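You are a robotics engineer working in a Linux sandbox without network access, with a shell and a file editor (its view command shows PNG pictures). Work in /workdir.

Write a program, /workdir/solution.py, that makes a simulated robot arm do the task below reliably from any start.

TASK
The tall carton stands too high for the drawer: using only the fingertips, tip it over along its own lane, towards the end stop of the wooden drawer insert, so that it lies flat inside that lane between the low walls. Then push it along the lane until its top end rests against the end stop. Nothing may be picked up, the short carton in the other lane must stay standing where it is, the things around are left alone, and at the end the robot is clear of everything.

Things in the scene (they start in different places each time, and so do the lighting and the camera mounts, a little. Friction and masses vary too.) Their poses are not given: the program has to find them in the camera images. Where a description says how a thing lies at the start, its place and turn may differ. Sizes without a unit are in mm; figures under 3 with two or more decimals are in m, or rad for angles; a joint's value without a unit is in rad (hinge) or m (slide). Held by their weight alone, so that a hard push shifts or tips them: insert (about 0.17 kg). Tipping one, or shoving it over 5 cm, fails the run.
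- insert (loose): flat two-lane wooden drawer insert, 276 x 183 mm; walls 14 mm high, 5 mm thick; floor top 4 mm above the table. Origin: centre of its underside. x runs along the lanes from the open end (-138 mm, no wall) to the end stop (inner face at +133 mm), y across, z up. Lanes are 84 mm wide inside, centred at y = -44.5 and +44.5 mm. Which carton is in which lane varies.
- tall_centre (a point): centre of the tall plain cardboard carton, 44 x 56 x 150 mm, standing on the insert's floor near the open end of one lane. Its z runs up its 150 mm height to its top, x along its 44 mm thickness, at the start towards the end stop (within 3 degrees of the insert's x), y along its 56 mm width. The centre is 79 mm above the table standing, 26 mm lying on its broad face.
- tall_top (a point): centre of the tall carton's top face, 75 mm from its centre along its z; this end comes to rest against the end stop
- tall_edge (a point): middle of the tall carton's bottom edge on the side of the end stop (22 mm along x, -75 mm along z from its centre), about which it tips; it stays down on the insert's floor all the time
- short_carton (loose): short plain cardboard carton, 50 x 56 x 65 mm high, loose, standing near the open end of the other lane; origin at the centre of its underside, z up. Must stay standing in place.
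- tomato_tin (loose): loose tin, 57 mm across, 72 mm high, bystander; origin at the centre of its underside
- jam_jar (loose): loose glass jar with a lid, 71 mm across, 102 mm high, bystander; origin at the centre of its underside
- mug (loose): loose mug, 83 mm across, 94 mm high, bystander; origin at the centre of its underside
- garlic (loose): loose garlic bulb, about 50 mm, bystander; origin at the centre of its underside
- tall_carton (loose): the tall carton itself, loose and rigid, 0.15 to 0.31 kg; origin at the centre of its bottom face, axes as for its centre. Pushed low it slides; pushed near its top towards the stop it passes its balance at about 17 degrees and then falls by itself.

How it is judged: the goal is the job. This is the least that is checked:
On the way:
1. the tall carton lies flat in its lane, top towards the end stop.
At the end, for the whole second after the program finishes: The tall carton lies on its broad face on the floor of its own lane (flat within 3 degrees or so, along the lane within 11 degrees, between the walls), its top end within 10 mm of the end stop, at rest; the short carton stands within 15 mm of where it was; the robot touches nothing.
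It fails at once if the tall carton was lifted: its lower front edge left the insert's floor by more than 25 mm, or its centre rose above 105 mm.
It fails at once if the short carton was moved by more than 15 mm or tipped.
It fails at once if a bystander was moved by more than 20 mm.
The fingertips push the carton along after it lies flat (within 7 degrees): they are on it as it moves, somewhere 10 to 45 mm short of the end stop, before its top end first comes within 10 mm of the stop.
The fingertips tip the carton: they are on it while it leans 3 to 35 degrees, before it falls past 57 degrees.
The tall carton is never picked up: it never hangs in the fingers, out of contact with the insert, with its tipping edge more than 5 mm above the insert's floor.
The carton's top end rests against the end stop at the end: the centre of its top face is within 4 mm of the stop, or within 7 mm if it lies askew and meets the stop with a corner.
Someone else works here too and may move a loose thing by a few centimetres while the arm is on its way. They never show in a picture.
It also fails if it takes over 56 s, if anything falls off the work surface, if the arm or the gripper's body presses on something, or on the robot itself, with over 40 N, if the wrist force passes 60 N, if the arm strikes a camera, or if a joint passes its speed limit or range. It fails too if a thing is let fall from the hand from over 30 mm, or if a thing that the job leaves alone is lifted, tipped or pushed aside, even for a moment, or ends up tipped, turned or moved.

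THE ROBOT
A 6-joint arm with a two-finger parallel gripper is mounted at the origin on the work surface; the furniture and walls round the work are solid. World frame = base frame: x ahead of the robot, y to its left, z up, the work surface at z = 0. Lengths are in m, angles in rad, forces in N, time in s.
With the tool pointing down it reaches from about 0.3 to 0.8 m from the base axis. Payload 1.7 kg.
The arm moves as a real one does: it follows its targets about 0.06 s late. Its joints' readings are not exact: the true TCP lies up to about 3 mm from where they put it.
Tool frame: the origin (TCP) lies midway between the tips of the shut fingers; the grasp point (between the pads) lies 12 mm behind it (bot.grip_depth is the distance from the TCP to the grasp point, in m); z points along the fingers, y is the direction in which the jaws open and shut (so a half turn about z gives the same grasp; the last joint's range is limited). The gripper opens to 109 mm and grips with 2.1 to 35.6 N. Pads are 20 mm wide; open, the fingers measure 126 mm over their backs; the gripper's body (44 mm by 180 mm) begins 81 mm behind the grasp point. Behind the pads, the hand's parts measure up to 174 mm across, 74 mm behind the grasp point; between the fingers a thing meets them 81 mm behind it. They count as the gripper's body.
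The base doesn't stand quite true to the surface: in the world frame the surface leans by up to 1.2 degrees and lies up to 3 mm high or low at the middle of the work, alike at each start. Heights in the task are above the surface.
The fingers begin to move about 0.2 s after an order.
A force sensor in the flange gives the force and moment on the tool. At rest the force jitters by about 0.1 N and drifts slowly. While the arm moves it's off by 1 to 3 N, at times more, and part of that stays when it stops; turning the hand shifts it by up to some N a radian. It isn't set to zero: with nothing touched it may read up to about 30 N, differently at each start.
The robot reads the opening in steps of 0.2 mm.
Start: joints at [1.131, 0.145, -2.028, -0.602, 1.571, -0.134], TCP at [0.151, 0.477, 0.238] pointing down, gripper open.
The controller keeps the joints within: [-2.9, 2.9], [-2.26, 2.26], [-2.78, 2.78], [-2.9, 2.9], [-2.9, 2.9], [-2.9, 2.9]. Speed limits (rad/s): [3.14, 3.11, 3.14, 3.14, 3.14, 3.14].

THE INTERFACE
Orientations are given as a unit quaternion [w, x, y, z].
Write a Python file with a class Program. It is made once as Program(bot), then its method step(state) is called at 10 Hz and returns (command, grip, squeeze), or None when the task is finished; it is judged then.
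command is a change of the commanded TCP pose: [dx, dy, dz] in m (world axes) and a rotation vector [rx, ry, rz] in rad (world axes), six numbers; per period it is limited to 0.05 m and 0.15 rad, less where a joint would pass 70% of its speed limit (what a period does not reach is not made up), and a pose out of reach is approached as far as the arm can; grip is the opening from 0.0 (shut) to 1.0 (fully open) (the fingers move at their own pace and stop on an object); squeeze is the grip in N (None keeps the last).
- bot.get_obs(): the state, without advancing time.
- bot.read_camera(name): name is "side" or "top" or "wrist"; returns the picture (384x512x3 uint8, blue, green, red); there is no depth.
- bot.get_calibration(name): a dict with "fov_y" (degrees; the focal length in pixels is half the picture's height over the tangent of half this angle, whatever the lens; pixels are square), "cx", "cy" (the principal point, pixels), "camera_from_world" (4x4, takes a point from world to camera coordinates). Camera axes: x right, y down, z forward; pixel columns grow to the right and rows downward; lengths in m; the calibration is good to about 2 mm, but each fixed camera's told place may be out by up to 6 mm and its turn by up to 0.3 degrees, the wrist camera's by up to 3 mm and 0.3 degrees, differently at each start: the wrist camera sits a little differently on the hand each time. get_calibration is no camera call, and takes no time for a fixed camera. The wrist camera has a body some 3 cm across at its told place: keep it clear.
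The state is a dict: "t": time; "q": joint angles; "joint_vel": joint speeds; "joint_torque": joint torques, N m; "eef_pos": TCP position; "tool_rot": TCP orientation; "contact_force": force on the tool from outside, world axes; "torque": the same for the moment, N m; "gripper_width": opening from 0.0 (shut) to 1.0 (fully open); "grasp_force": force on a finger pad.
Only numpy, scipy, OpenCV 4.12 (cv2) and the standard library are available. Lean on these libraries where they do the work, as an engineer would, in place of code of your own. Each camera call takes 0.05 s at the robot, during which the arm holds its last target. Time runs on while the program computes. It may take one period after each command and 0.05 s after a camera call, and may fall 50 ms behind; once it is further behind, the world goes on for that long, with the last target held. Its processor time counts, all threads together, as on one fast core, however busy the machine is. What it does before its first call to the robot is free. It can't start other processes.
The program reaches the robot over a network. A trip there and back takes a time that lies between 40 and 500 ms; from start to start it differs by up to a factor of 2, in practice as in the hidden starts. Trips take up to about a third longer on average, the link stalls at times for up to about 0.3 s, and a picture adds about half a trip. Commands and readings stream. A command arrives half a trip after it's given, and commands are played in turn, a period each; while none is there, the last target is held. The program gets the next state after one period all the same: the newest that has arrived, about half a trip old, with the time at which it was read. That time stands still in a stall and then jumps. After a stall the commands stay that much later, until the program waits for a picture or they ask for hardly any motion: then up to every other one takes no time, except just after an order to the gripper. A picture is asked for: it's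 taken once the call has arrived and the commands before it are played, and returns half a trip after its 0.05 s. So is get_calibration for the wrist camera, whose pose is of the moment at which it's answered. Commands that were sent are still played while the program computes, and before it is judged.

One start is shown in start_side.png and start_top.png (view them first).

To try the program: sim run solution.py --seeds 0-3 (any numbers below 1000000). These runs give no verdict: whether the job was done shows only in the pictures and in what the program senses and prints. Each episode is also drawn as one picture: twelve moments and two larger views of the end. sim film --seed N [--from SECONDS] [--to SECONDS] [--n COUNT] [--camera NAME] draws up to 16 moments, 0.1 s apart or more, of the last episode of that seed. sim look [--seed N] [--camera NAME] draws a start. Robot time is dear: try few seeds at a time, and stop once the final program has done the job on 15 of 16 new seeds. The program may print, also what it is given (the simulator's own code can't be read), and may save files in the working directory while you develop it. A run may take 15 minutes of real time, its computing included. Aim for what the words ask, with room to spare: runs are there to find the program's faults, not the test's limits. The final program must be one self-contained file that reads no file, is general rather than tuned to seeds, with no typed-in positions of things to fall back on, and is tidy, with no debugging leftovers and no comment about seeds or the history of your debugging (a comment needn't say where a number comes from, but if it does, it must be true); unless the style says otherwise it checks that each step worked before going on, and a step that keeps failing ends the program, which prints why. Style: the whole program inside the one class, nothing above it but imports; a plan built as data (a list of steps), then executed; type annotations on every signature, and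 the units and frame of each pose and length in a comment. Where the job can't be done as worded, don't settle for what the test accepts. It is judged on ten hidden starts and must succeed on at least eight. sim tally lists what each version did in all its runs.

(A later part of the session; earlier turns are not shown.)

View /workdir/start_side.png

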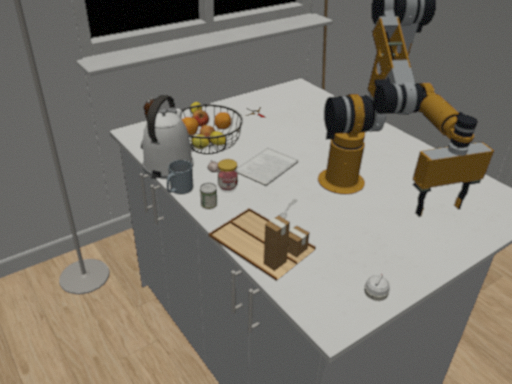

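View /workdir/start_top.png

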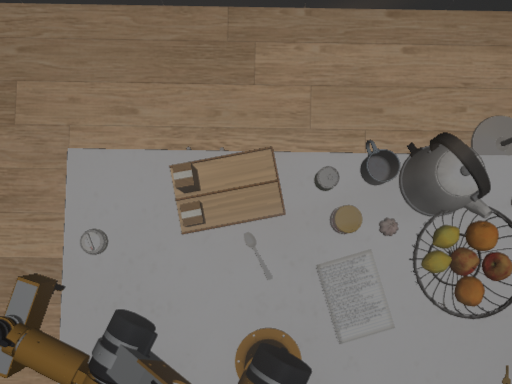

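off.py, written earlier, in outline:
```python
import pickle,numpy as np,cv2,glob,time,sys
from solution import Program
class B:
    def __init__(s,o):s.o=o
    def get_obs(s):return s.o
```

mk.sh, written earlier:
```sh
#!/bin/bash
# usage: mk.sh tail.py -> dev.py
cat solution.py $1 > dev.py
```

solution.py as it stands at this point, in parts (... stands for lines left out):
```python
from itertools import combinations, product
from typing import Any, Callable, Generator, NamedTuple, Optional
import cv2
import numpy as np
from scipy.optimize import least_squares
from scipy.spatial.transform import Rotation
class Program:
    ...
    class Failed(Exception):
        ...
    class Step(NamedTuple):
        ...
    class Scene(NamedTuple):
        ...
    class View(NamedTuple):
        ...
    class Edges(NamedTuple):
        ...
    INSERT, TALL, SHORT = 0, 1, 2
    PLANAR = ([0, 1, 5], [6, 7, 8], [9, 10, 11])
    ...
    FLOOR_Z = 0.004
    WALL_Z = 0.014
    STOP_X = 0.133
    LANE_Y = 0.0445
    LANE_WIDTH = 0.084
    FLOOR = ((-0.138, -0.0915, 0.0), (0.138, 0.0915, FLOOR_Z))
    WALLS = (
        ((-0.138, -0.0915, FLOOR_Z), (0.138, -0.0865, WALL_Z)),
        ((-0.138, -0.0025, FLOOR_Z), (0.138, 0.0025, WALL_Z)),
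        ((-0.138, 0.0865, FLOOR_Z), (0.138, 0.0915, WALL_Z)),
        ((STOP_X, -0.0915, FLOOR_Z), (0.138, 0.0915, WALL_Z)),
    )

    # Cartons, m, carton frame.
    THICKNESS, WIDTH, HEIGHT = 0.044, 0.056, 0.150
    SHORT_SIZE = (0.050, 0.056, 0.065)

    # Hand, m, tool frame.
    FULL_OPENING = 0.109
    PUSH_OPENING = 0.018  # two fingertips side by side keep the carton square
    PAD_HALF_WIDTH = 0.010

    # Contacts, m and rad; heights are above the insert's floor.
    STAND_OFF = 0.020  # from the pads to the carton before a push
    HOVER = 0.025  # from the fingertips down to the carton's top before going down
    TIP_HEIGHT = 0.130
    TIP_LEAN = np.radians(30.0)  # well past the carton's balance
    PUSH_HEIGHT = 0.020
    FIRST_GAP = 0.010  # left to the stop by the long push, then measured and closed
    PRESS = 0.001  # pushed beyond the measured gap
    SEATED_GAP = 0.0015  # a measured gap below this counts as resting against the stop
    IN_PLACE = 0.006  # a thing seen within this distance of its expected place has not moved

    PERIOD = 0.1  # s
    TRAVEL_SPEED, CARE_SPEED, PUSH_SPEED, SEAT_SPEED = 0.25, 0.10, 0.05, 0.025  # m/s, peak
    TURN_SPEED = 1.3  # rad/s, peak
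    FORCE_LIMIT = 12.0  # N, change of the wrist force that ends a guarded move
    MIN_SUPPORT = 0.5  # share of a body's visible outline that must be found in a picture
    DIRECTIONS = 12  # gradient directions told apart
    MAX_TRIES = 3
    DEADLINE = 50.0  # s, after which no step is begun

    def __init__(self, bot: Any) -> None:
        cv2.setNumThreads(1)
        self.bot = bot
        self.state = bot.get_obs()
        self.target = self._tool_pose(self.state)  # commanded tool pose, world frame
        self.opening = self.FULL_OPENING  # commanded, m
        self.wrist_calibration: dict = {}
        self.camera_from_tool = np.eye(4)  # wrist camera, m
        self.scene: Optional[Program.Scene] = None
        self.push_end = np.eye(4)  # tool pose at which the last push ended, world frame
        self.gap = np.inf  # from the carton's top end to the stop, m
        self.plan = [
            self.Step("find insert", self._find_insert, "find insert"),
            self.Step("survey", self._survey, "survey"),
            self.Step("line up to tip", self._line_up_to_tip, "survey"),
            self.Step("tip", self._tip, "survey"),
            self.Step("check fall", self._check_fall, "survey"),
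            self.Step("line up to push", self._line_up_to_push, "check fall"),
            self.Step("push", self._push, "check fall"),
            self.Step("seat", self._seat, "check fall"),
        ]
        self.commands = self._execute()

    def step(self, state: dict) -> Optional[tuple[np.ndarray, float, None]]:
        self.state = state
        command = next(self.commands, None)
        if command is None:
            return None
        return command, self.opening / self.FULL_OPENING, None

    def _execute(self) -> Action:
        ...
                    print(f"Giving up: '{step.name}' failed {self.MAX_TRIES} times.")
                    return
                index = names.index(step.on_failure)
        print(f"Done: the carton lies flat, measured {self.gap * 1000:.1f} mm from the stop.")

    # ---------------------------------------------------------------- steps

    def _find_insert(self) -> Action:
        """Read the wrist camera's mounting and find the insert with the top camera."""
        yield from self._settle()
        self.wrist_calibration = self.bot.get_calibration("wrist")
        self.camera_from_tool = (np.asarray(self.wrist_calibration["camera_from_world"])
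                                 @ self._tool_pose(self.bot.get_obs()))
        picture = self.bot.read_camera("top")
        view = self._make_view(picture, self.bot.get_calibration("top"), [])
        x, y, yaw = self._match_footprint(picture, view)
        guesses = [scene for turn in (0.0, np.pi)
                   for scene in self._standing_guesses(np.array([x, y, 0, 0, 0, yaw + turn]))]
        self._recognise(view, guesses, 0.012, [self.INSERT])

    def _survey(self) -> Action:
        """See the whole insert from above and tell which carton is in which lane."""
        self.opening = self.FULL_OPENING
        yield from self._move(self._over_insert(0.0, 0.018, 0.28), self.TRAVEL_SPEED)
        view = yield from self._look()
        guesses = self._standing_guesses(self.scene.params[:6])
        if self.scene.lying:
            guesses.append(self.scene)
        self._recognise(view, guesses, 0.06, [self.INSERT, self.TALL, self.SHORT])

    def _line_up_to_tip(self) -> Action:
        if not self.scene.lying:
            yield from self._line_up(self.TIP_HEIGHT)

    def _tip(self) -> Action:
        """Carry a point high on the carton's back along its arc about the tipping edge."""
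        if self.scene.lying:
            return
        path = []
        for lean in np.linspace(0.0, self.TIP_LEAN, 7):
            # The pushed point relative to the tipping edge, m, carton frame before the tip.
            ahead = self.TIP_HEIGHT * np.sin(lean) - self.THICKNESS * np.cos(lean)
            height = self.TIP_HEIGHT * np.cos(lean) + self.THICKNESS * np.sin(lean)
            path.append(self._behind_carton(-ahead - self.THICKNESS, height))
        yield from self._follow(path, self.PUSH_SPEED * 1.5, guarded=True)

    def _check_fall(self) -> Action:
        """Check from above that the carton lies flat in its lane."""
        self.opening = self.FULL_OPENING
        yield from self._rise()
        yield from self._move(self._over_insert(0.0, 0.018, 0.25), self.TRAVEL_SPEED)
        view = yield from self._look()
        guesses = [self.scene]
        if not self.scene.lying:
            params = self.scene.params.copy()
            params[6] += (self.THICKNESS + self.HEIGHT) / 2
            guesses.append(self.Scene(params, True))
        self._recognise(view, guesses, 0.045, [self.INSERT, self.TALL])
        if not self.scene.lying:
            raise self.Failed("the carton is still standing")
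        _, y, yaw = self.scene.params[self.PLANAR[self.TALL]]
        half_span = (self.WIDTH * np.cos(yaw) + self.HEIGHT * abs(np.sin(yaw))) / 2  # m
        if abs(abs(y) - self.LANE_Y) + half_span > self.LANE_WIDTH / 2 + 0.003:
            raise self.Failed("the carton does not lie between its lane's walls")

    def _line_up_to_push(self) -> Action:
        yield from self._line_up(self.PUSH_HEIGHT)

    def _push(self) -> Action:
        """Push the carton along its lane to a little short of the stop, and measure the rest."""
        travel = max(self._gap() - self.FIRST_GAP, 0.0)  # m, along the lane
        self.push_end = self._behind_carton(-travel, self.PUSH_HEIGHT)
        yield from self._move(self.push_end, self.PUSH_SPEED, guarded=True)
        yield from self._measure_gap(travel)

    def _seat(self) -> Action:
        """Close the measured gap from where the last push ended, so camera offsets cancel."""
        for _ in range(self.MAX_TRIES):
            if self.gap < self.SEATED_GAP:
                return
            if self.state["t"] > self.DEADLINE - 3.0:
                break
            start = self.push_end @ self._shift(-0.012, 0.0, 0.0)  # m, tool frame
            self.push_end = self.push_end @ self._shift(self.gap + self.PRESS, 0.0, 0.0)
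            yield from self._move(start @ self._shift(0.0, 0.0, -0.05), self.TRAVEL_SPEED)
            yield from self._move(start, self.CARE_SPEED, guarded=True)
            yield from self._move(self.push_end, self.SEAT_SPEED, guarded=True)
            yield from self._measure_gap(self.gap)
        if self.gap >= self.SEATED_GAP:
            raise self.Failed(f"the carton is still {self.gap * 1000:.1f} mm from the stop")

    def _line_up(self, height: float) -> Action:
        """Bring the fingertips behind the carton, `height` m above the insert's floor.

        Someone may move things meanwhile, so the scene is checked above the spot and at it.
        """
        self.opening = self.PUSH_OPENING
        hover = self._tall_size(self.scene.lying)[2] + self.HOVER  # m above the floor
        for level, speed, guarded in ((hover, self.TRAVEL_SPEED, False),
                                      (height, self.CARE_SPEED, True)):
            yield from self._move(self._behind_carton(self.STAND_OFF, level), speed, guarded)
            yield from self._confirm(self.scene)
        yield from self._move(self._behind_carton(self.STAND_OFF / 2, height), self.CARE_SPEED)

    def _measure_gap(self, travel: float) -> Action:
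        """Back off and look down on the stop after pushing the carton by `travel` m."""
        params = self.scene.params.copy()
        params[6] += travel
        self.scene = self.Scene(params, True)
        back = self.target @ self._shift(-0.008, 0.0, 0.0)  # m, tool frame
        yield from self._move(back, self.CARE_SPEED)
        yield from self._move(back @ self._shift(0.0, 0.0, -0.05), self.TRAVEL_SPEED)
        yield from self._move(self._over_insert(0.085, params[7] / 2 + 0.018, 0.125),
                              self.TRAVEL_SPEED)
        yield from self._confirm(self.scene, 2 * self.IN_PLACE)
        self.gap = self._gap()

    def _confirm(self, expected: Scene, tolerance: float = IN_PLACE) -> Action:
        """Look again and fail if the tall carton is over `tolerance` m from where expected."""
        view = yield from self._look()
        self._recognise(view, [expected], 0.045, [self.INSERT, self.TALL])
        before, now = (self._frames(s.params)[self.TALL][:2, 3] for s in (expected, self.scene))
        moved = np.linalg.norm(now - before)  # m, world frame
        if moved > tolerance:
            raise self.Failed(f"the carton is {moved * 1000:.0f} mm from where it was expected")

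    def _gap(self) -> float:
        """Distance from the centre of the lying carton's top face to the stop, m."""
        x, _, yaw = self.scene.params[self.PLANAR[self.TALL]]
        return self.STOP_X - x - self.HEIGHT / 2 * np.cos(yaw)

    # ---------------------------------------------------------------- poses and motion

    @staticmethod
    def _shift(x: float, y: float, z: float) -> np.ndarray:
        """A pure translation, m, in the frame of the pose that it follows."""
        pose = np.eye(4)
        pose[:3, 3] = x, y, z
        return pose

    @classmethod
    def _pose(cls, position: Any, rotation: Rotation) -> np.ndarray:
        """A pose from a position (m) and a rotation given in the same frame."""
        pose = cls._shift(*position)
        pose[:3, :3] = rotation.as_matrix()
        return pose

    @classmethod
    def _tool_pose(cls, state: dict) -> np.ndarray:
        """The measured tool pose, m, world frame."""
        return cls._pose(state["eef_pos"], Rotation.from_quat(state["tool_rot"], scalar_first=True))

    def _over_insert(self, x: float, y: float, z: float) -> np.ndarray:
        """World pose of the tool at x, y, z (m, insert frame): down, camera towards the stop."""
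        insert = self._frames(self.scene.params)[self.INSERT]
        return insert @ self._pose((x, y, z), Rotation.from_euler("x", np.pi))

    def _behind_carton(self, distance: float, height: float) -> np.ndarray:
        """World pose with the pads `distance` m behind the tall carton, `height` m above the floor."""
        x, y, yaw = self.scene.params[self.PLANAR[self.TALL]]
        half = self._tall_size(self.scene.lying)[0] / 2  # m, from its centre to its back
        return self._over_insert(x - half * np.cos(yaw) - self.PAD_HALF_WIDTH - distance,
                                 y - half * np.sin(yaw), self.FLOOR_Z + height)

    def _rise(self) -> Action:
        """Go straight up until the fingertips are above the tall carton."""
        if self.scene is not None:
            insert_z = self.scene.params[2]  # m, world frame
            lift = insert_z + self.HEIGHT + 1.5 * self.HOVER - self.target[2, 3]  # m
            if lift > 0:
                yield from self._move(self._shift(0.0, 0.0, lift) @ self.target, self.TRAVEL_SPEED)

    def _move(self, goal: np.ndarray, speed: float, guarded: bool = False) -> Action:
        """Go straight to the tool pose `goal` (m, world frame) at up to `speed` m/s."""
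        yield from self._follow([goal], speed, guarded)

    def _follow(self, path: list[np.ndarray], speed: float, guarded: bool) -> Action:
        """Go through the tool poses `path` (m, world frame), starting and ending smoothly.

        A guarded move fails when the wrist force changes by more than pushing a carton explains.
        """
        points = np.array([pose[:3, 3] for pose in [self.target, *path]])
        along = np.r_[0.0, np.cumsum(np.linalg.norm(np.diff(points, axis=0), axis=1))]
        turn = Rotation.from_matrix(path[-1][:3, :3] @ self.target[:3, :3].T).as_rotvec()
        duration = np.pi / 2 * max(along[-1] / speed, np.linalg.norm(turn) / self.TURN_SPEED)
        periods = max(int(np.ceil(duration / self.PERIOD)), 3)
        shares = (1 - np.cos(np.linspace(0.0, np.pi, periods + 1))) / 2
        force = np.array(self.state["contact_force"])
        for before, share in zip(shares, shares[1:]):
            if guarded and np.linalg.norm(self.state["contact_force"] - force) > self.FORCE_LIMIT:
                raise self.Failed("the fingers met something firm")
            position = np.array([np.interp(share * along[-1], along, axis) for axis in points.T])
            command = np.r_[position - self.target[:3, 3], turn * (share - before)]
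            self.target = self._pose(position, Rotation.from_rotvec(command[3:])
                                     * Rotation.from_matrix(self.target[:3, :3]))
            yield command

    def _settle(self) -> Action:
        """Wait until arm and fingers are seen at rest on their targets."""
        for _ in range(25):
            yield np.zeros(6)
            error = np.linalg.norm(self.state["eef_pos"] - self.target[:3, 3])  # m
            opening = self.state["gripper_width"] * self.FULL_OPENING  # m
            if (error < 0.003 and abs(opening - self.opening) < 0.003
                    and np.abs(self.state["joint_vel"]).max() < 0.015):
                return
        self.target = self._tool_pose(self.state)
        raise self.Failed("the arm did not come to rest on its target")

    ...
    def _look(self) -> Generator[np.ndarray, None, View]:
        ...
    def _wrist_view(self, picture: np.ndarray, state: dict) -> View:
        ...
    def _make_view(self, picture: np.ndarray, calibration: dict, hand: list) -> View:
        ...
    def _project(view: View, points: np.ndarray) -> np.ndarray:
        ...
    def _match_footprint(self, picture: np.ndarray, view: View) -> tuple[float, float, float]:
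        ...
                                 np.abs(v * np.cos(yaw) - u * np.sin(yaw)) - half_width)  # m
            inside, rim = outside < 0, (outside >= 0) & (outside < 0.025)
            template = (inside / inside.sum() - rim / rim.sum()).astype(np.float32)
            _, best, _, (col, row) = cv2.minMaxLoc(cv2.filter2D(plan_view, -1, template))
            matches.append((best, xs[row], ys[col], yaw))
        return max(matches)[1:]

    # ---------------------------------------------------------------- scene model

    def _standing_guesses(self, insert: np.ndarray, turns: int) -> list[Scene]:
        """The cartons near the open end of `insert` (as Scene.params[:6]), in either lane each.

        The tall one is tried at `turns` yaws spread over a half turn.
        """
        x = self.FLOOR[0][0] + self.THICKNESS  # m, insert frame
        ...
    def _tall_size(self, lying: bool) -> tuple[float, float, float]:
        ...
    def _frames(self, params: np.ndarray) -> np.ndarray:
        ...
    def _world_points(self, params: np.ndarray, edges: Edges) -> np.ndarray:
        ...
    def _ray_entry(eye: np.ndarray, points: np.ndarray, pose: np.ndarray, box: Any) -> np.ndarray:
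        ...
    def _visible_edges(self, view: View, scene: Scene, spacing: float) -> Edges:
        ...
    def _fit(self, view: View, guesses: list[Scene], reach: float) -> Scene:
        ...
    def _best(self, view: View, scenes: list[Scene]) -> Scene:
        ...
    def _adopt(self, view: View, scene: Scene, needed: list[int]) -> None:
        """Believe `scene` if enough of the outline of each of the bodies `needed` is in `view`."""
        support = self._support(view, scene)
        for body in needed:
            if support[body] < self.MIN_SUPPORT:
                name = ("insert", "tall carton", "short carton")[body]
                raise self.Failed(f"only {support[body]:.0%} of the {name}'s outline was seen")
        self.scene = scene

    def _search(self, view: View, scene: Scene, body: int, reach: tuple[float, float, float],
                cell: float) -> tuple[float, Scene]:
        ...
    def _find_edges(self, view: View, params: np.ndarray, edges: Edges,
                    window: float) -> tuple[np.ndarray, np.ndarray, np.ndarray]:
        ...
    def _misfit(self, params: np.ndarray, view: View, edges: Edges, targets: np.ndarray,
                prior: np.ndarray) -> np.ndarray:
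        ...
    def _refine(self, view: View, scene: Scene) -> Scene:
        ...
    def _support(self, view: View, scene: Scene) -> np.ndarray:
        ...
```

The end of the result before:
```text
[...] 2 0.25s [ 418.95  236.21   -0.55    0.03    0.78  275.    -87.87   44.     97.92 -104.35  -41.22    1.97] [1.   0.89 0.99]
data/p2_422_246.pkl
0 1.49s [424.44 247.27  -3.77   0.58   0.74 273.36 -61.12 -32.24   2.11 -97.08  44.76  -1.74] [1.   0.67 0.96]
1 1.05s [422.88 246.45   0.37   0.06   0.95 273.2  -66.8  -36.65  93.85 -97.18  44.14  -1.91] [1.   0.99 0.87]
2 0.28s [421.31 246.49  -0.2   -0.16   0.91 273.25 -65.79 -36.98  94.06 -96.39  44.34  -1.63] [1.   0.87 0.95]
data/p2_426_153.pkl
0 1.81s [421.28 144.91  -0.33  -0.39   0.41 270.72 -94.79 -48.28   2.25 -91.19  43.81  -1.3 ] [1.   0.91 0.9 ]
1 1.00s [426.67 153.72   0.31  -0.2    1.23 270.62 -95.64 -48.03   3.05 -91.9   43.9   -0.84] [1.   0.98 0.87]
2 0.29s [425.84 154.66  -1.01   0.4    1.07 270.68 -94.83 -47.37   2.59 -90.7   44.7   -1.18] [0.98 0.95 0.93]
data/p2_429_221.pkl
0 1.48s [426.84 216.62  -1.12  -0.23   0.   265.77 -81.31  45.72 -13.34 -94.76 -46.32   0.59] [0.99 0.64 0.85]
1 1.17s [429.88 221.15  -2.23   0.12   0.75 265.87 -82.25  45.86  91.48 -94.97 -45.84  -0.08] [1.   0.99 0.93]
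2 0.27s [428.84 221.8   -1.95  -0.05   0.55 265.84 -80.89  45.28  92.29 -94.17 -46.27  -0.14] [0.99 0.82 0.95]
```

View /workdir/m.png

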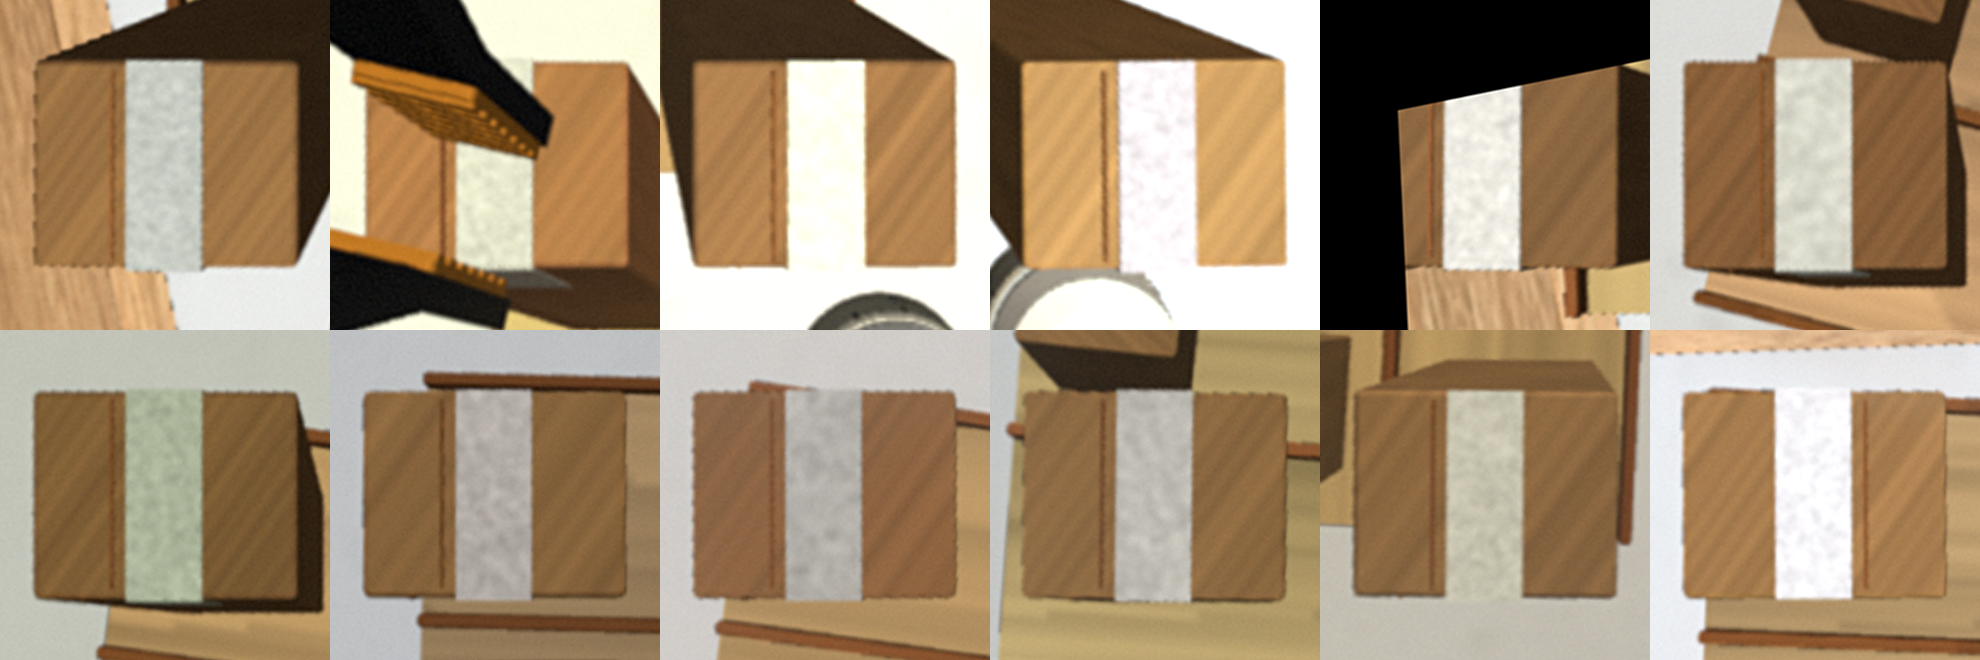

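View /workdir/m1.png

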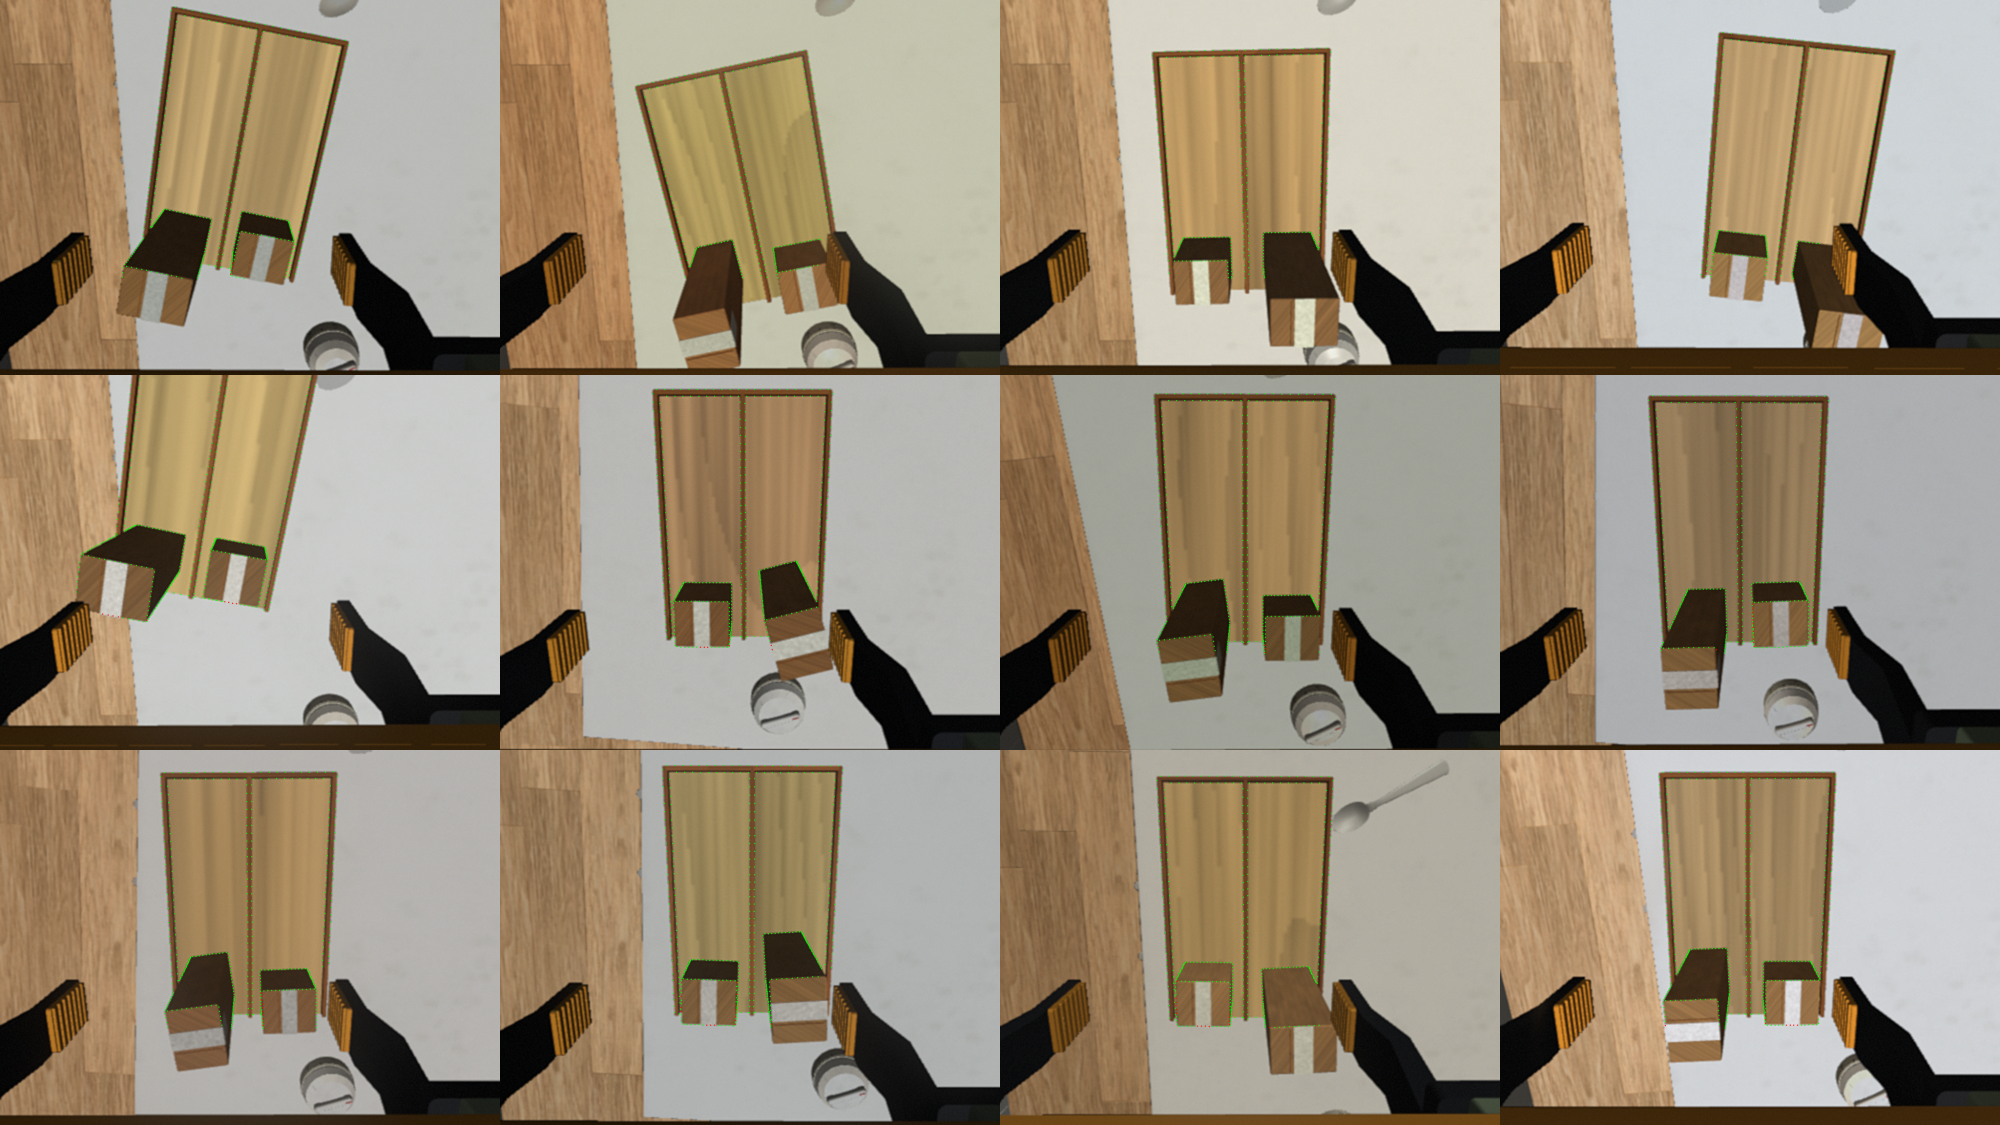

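```bash
cd /workdir; python3 - <<'E'
s=open('solution.py').read()
a=s.index('    def _find_insert(');b=s.index('    # ---------------------------------------------------------------- poses and motion')
s=s[:a]+'''    def _find_insert(self) -> Action:
        """Read the wrist camera's mounting and find the insert with the top camera."""
        yield from self._settle()
        self.wrist_calibration = self.bot.get_calibration("wrist")
        self.camera_from_tool = (np.asarray(self.wrist_calibration["camera_from_world"])
                                 @ self._tool_pose(self.bot.get_obs()))
        picture = self.bot.read_camera("top")
        view = self._make_view(picture, self.bot.get_calibration("top"), [])
        x, y, yaw = self._match_footprint(picture, view)
        scenes = [self._fit(view, self._standing_guesses(np.array([x, y, 0, 0, 0, way]), 1), 0.012)
                  for way in (yaw, yaw + np.pi)]
        self._adopt(view, self._best(view, scenes), [self.INSERT])

    def _survey(self) -> Action:
        """See the whole insert from above and tell where and how each carton stands."""
        view = yield from self._overview(0.28)
        guesses = self._standing_guesses(self.scene.params[:6], 6)
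        self._adopt(view, self._fit(view, guesses, 0.06), [self.INSERT, self.TALL, self.SHORT])

    def _square_up(self) -> Action:
        """Inspect the standing carton, and turn it unless it would land flat inside its lane."""
        view = yield from self._hover()
        if self._lands_in_lane():
            return
        yaw = self.scene.params[8]  # rad, insert frame
        if abs(yaw) > np.pi / 4 and self._faces_backwards(view):
            yaw -= np.copysign(np.pi, yaw)
        yield from self._turn_carton(yaw)
        yield from self._hover()
        if not self._lands_in_lane():
            raise self.Failed("the carton still does not stand square in its lane")

    def _line_up_to_tip(self) -> Action:
        yield from self._go_behind(self.TIP_HEIGHT)

    def _tip(self) -> Action:
        """Carry a point high on the carton's back along its arc about the tipping edge."""
        path = []
        for lean in np.linspace(0.0, self.TIP_LEAN, 7):
            # The pushed point relative to the tipping edge, m, carton frame before the tip.
            ahead = self.TIP_HEIGHT * np.sin(lean) - self.THICKNESS * np.cos(lean)
            height = self.TIP_HEIGHT * np.cos(lean) + self.THICKNESS * np.sin(lean)
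            path.append(self._behind_carton(-ahead - self.THICKNESS, height))
        yield from self._follow(path, self.TIP_SPEED, guarded=True)
        yield from self._rise()

    def _check_fall(self) -> Action:
        """Check from above that the carton lies flat in its lane."""
        view = yield from self._overview(0.22)
        guesses = [self.scene]
        if not self.scene.lying:
            params = self.scene.params.copy()
            params[6] += (self.THICKNESS + self.HEIGHT) / 2
            guesses.append(self.Scene(params, True))
        self._adopt(view, self._fit(view, guesses, 0.045), [self.INSERT, self.TALL])
        if not self.scene.lying:
            raise self.Failed("the carton is still standing")
        _, y, yaw = self.scene.params[6:9]
        if self._side_room(y, yaw) < -0.003:
            raise self.Failed("the carton does not lie between its lane's walls")

    def _line_up_to_push(self) -> Action:
        yield from self._hover()
        yield from self._go_behind(self.PUSH_HEIGHT)

    def _push(self) -> Action:
        """Push the carton along its lane to a little short of the stop, and measure the rest."""
        travel = max(self._gap() - self.FIRST_GAP, 0.0)  # m, along the lane
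        self.push_end = self._behind_carton(-travel, self.PUSH_HEIGHT)
        yield from self._move(self.push_end, self.PUSH_SPEED, guarded=True)
        yield from self._measure_gap(travel)

    def _seat(self) -> Action:
        """Close the measured gap from where the last push ended, so camera offsets cancel."""
        for _ in range(self.MAX_TRIES):
            if self.gap < self.SEATED_GAP or self.state["t"] > self.DEADLINE:
                break
            start = self.push_end @ self._shift(-0.010, 0.0, 0.0)  # m, tool frame
            self.push_end = self.push_end @ self._shift(self.gap + self.PRESS, 0.0, 0.0)
            yield from self._move(start @ self._shift(0.0, 0.0, -0.045), self.TRAVEL_SPEED)
            yield from self._move(start, self.CARE_SPEED, guarded=True)
            yield from self._move(self.push_end, self.SEAT_SPEED, guarded=True)
            yield from self._measure_gap(self.gap)
        if self.gap >= self.SEATED_GAP:
            raise self.Failed(f"the carton is still {self.gap * 1000:.1f} mm from the stop")

    # ---------------------------------------------------------------- parts of steps

    def _overview(self, height: float) -> Generator[np.ndarray, None, View]:
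        """Look between the open fingers from `height` m above the middle of the insert."""
        self.opening = self.FULL_OPENING
        yield from self._move(self._over_insert(0.0, self.CAMERA_Y, height), self.TRAVEL_SPEED)
        return (yield from self._look())

    def _hover(self) -> Generator[np.ndarray, None, View]:
        """Stop just above the spot behind the tall carton and check that it is still there."""
        self.opening = self.PUSH_OPENING
        x, y, _ = self.scene.params[6:9]
        length, _, height = self._tall_size(self.scene.lying)
        x -= length / 2 + self.PAD_HALF_WIDTH + self.STAND_OFF
        yield from self._move(self._over_insert(x, y, self.FLOOR_Z + height + self.HOVER),
                              self.TRAVEL_SPEED)
        return (yield from self._confirm(self.IN_PLACE))

    def _go_behind(self, height: float) -> Action:
        """Go down behind the carton to `height` m above the insert's floor and check again."""
        yield from self._move(self._behind_carton(self.STAND_OFF, height), self.CARE_SPEED, True)
        yield from self._confirm(self.IN_PLACE)
        yield from self._move(self._behind_carton(self.STAND_OFF / 2, height), self.CARE_SPEED)

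    def _turn_carton(self, yaw: float) -> Action:
        """Turn the standing carton from `yaw` (rad, insert frame) to face the stop.

        The fingertips pinch its top lightly and keep their height, so it stays on the floor.
        A turning carton slides easily, so it is also drawn towards the middle of its lane.
        """
        # Pinching the other pair of faces keeps the last joint within its range.
        offset, span = (np.pi / 2, self.THICKNESS) if yaw < -np.pi / 4 else (0.0, self.WIDTH)
        z = self.FLOOR_Z + self.TIP_HEIGHT  # m, insert frame
        start = self.scene.params[6:8]  # m, insert frame
        wanted = np.array([min(start[0], self.ROOMY_X), np.copysign(self.LANE_Y, start[1])])
        limit = self.SLIDE_PER_TURN * abs(yaw)  # m
        end = start + np.clip(wanted - start, -limit, limit)  # m, insert frame

        self.opening = span + 0.04
        above = self._over_insert(*start, self.FLOOR_Z + self.HEIGHT + self.HOVER, yaw + offset)
        yield from self._move(above, self.TRAVEL_SPEED)
        yield from self._move(self._over_insert(*start, z, yaw + offset), self.CARE_SPEED, True)
        yield from self._confirm(self.IN_PLACE)
        try:
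            for self.opening in np.linspace(span + 0.012, span - 0.012, 7):
                yield np.zeros(6)
            yield from self._settle(span)
            yield from self._move(self._over_insert(*end, z, offset), self.CARE_SPEED, True)
            yield from self._settle(span)
        except self.Failed:
            yield from self._let_go(span)
            raise
        self.scene.params[6:9] = *end, 0.0
        yield from self._let_go(span)
        yield from self._rise()

    def _let_go(self, span: float) -> Action:
        """Open the fingers well clear of a carton `span` m across."""
        self.opening = span + 0.025
        yield from self._settle()

    def _measure_gap(self, travel: float) -> Action:
        """Back off and look down on the stop after pushing the carton by `travel` m."""
        self.scene.params[6] += travel
        back = self.target @ self._shift(-0.008, 0.0, 0.0)  # m, tool frame
        above = self._over_insert(0.085, self.scene.params[7] / 2 + self.CAMERA_Y, 0.125)
        yield from self._move(back, self.CARE_SPEED)
        yield from self._follow([back @ self._shift(0.0, 0.0, -0.06), above], self.TRAVEL_SPEED)
        yield from self._confirm(2 * self.IN_PLACE)
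        self.gap = self._gap()

    def _confirm(self, tolerance: float) -> Generator[np.ndarray, None, View]:
        """Look again and fail if the tall carton is over `tolerance` m from where expected."""
        expected = self._frames(self.scene.params)[self.TALL][:2, 3]  # m, world frame
        view = yield from self._look()
        self._adopt(view, self._fit(view, [self.scene], 0.045), [self.INSERT, self.TALL])
        moved = np.linalg.norm(self._frames(self.scene.params)[self.TALL][:2, 3] - expected)
        if moved > tolerance:
            raise self.Failed(f"the carton is {moved * 1000:.0f} mm from where it was expected")
        return view

    def _side_room(self, y: float, yaw: float) -> float:
        """Room (m) to the nearer wall of a carton lying at `y` (m), `yaw` (rad), insert frame."""
        span = self.WIDTH * np.cos(yaw) + self.HEIGHT * abs(np.sin(yaw))  # m
        return (self.LANE_WIDTH - span) / 2 - abs(abs(y) - self.LANE_Y)

    def _lands_in_lane(self) -> bool:
        """Whether the standing carton would fall on its broad face, clear of the walls."""
        _, y, yaw = self.scene.params[6:9]
        landing = y + (self.THICKNESS + self.HEIGHT) / 2 * np.sin(yaw)  # m, insert frame
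        return abs(yaw) < np.radians(6.0) and self._side_room(landing, yaw) > 0.002

    def _gap(self) -> float:
        """Distance from the centre of the lying carton's top face to the stop, m."""
        x, _, yaw = self.scene.params[6:9]
        return self.STOP_X - x - self.HEIGHT / 2 * np.cos(yaw)

'''+s[b:]
def rep(a,b):
    global s
    assert a in s,a
    s=s.replace(a,b)
rep('''            self.Step("line up to tip",''','''            self.Step("square up", self._square_up, "survey"),
            self.Step("line up to tip",''')
rep('''    def _over_insert(self, x: float, y: float, z: float) -> np.ndarray:
        """World pose of the tool at x, y, z (m, insert frame): down, camera towards the stop."""''','''    def _over_insert(self, x: float, y: float, z: float, yaw: float = 0.0) -> np.ndarray:
        """World pose of the tool pointing down at x, y, z (m, insert frame).

        At `yaw` 0 (rad, insert frame) the jaws open across the lanes, camera towards the stop.
        """''')
rep('Rotation.from_euler("x", np.pi))','Rotation.from_euler("xz", [np.pi, yaw]))')
rep("x, y, yaw = self.scene.params[self.PLANAR[self.TALL]]","x, y, yaw = self.scene.params[6:9]")
rep("speed: float, guarded: bool) -> Action","speed: float, guarded: bool = False) -> Action")
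rep('''    def _settle(self) -> Action:
        """Wait until arm and fingers are seen at rest on their targets."""
''','''    def _settle(self, span: Optional[float] = None) -> Action:
        """Wait until the arm rests on its target, and the fingers on theirs or `span` m apart."""
        wanted = self.opening if span is None else span  # m
''')
rep("abs(opening - self.opening)","abs(opening - wanted)")
rep("the arm did not come to rest on its target","the arm or the fingers did not come to rest where they should")
rep('''    PAD_HALF_WIDTH = 0.010
''','''    PAD_HALF_WIDTH = 0.010
    CAMERA_Y = 0.018  # the wrist camera's sideways offset
    SQUEEZE = 5.0  # N
''')
rep('''    SHORT_SIZE = (0.050, 0.056, 0.065)
''','''    SHORT_SIZE = (0.050, 0.056, 0.065)
    SEAM_Y = 0.011  # the flap seam on the tall carton's top, left of the tape seen from behind
''')
rep('''    PUSH_HEIGHT = 0.020
    FIRST_GAP = 0.010''','''    SLIDE_PER_TURN = 0.008  # m/rad, slight enough not to lean a carton held by its top
    ROOMY_X = -0.085  # insert frame; a carton standing here falls well short of the stop
    PUSH_HEIGHT = 0.020
    FIRST_GAP = 0.008''')
rep('''    TRAVEL_SPEED, CARE_SPEED, PUSH_SPEED, SEAT_SPEED = 0.25, 0.10, 0.05, 0.025  # m/s, peak
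''','''    TRAVEL_SPEED, CARE_SPEED = 0.30, 0.10  # m/s, peak
    TIP_SPEED, PUSH_SPEED, SEAT_SPEED = 0.075, 0.06, 0.03  # m/s, peak
''')
rep("Optional[tuple[np.ndarray, float, None]]","Optional[tuple[np.ndarray, float, float]]")
rep("self.opening / self.FULL_OPENING, None","self.opening / self.FULL_OPENING, self.SQUEEZE")
rep('''        self.scene = scene

''','''        scene.params[8] = (scene.params[8] + np.pi / 2) % np.pi - np.pi / 2
        self.scene = scene

''')
rep('''    # ---------------------------------------------------------------- scene model
''','''    def _faces_backwards(self, view: View) -> bool:
        """Whether the standing carton is a half turn from its fitted yaw, judged by its seam.

        The outline cannot tell the two broad faces apart, but only one has the tipping edge.
        """
        pose = self._frames(self.scene.params)[self.TALL]
        dips = []
        for side in (1, -1):
            # A strip of the top from the seam outwards, m, carton frame.
            x, y = np.meshgrid(np.linspace(-0.015, 0.015, 31),
                               side * (self.SEAM_Y + np.linspace(-0.0015, 0.0085, 41)))
            points = np.stack([x, y, np.full_like(x, self.HEIGHT)], axis=-1)
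            pixels = self._project(view, points @ pose[:3, :3].T + pose[:3, 3])
            profile = cv2.remap(view.grey, pixels.astype(np.float32), None,
                                cv2.INTER_LINEAR).mean(axis=1)
            dips.append(1 - profile[:16].min() / np.median(profile[16:]))
        if abs(dips[0] - dips[1]) < 0.04:
            raise self.Failed("the seam that tells the carton's front from its back was not seen")
        return dips[1] > dips[0]

    # ---------------------------------------------------------------- scene model
''')
open('solution.py','w').write(s)
E
cat > t_dev.py <<'E'

import pickle,os
Base=Program
SC=np.array([1e3]*3+[57.3]*3+[1e3,1e3,57.3]*2)
np.set_printoptions(precision=1,suppress=True,linewidth=200)
class Program(Base):
    def __init__(s,bot):
        s.log=[];s.tr=[];super().__init__(bot); s.name=''
        s.plan=[p._replace(action=s.wrap(p)) for p in s.plan]
    def wrap(s,p):
        def f():
            s.name=p.name
            yield from p.action()
        return f
    def _make_view(s,pic,cal,hand):
        s.last=(pic,cal,s.bot.get_obs()); return super()._make_view(pic,cal,hand)
    def _adopt(s,view,scene,needed):
        s.log.append((*s.last,s.name,scene.params.copy(),scene.lying,None if s.scene is None else (s.scene.params.copy(),s.scene.lying)))
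        print('%5.1f %-15s'%(s.last[2]['t'],s.name),' '.join('%6.1f'%v for v in scene.params*SC),'L' if scene.lying else 'S',(s._support(view,scene)*100).astype(int))
        super()._adopt(view,scene,needed)
    def step(s,st):
        r=super().step(st)
        s.tr.append((st['t'],s.name,st['eef_pos'],st['contact_force'],st['gripper_width'],st['grasp_force'],st['q']))
        if r is None:
            pickle.dump((s.log,s.tr,s.camera_from_tool),open('data/r_%03d_%03d.pkl'%tuple(s.log[0][4][:2]*1000),'wb'))
        return r
E
cat > off3.py <<'E'
from off import *
import solution,re
src=open('solution.py').read().replace('        if abs(dips[0]','        print(np.round(dips,3).tolist())\n        if abs(dips[0]')
ns={};exec(src,ns);Program=ns['Program']
for i,(im,cal,o,X,p) in enumerate(pickle.load(open('keep.pkl','rb'))):
    if i%2==0: continue
    P=Program(B(o));P.wrist_calibration=cal;P.camera_from_tool=X;P.scene=P.Scene(p,False)
    try:P._faces_backwards(P._wrist_view(im,o))
    except Exception as e:print(e)
E
python3 off3.py; ./mk.sh t_dev.py; sim run dev.py --seeds 0,1
```

```text
[0.17499999701976776, 0.009999999776482582]
[0.2770000100135803, 0.2939999997615814]
the seam that tells the carton's front from its back was not seen
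[0.19599999487400055, 0.012000000104308128]
[0.3050000071525574, 0.019999999552965164]
[0.14399999380111694, 0.0020000000949949026]
[0.125, 0.006000000052154064]
[0.18000000715255737, -0.010999999940395355]
[0.23399999737739563, 0.006000000052154064]
[0.1509999930858612, 0.009999999776482582]
[0.19900000095367432, -0.0010000000474974513]
[0.1809999942779541, -0.003000000026077032]
[0.020999999716877937, 0.21699999272823334]
seed 0: ran (29.75 s, 1.93 s of it while the program computed)
  peaks (forces smoothed over 0.04 s; joint_speed as a share of its limit): {'wrist_N': 2.49, 'joint_speed': 0.28}
  printed:
      0.4 find insert      411.8  258.5   -1.8   -0.1    0.8  280.7 -105.8   47.7    1.1 -104.6  -42.6    1.6 S [100  97  96]
      4.6 survey           408.7  265.7    0.8    0.6    0.8  281.0 -102.3   47.7    1.3 -101.0  -42.7    1.9 S [ 89 100  96]
      6.6 square up        407.9  262.5    0.0    0.4    0.8  281.0 -104.2   47.3    2.1 -103.1  -43.1    2.4 S [100  83  90]
      7.9 line up to tip   407.6  262.1   -0.4    0.4    0.8  281.0 -104.3   47.3    2.1 -103.3  -43.0    2.4 S [100  83  91]
     11.6 check fall       408.7  262.0    0.9    0.5    0.8  280.9  -11.9   52.4    2.1 -104.5  -42.8    1.8 L [100  94 100]
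     13.6 line up to push  407.2  261.7   -0.7    0.4    0.8  280.8  -45.8   35.0    0.2 -103.7  -43.4    2.3 L [71 26 94]
    'line up to push' failed: only 26% of the tall carton's outline was seen.
     15.7 check fall       408.8  261.7    0.8    0.5    0.7  281.0  -12.0   52.4    2.1 -104.7  -42.9    1.7 L [100  92 100]
     17.6 line up to push  407.3  261.9   -0.6    0.4    0.8  280.9  -11.6   52.0    2.1 -103.6  -43.3    2.2 L [ 85 100  94]
     19.0 line up to push  406.8  261.4   -0.4    0.2    0.9  280.9  -11.7   52.0    2.2 -103.9  -43.2    2.2 L [ 96  88 100]
     23.4 push             408.5  260.9    0.3    0.2    0.9  281.0   47.3   48.8    0.6 -103.9  -43.2    2.2 L [100  96   0]
     28.3 seat             408.7  259.8    0.5    0.2    0.9  280.7   57.6   48.9    0.6 -103.9  -43.2    2.2 L [100 100   0]
    Done: the carton lies flat, measured 0.4 mm from the stop.
seed 1: ran (32.49 s, 2.28 s of it while the program computed)
  peaks (forces smoothed over 0.04 s; joint_speed as a share of its limit): {'wrist_N': 2.83, 'joint_speed': 0.42}
  printed:
      0.3 find insert      397.8  261.6   -1.9   -0.3    0.2  281.2  -80.1   47.8  -15.2  -97.6  -45.1    0.2 S [99 62 92]
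      4.6 survey           405.9  258.6    0.4    0.3    1.0  281.4  -82.3   49.1   90.9  -98.5  -44.9    0.4 S [100 100  90]
      6.3 square up        405.1  259.3    0.5    0.3    0.8  281.4  -80.3   48.6  -88.1  -97.4  -45.5    0.2 S [98 91 97]
      9.7 square up        401.7  258.4   -0.4    0.1    1.0  281.4  -81.6   48.1  -87.5  -97.4  -45.5    0.2 S [ 97 100   0]
     14.5 square up        405.4  259.2    0.5    0.1    0.7  281.4  -86.9   43.3   -0.4  -97.4  -45.6    0.4 S [100  90  88]
     15.8 line up to tip   404.7  259.0   -0.4    0.2    0.6  281.5  -86.3   43.8   -0.2  -97.3  -45.5    0.3 S [100  80  99]
     19.5 check fall       405.8  257.9    0.6    0.1    1.2  281.3    7.2   45.4   -0.3  -98.7  -45.6   -0.0 L [100  96 100]
     21.4 line up to push  404.9  257.9   -0.7    0.2    1.0  281.2    7.5   45.2   -0.4  -98.2  -45.7    0.2 L [100 100  97]
     22.7 line up to push  404.4  257.6   -0.8   -0.1    1.2  281.2    7.6   45.0   -0.3  -98.2  -45.7   -0.0 L [ 98 100 100]
     26.3 push             405.7  257.0    0.4    0.1    1.0  281.2   47.4   45.5    0.3  -98.2  -45.7   -0.0 L [100  96   0]
     31.1 seat             406.0  255.6    0.7    0.2    1.1  281.0   57.6   45.4    0.4  -98.2  -45.7   -0.0 L [100  97   0]
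    Done: the carton lies flat, measured 0.4 mm from the stop.
seed 0 drawn, picture: /workdir/pics/film_15_0.png
seed 1 drawn, picture: /workdir/pics/film_15_1.png
2 run
```

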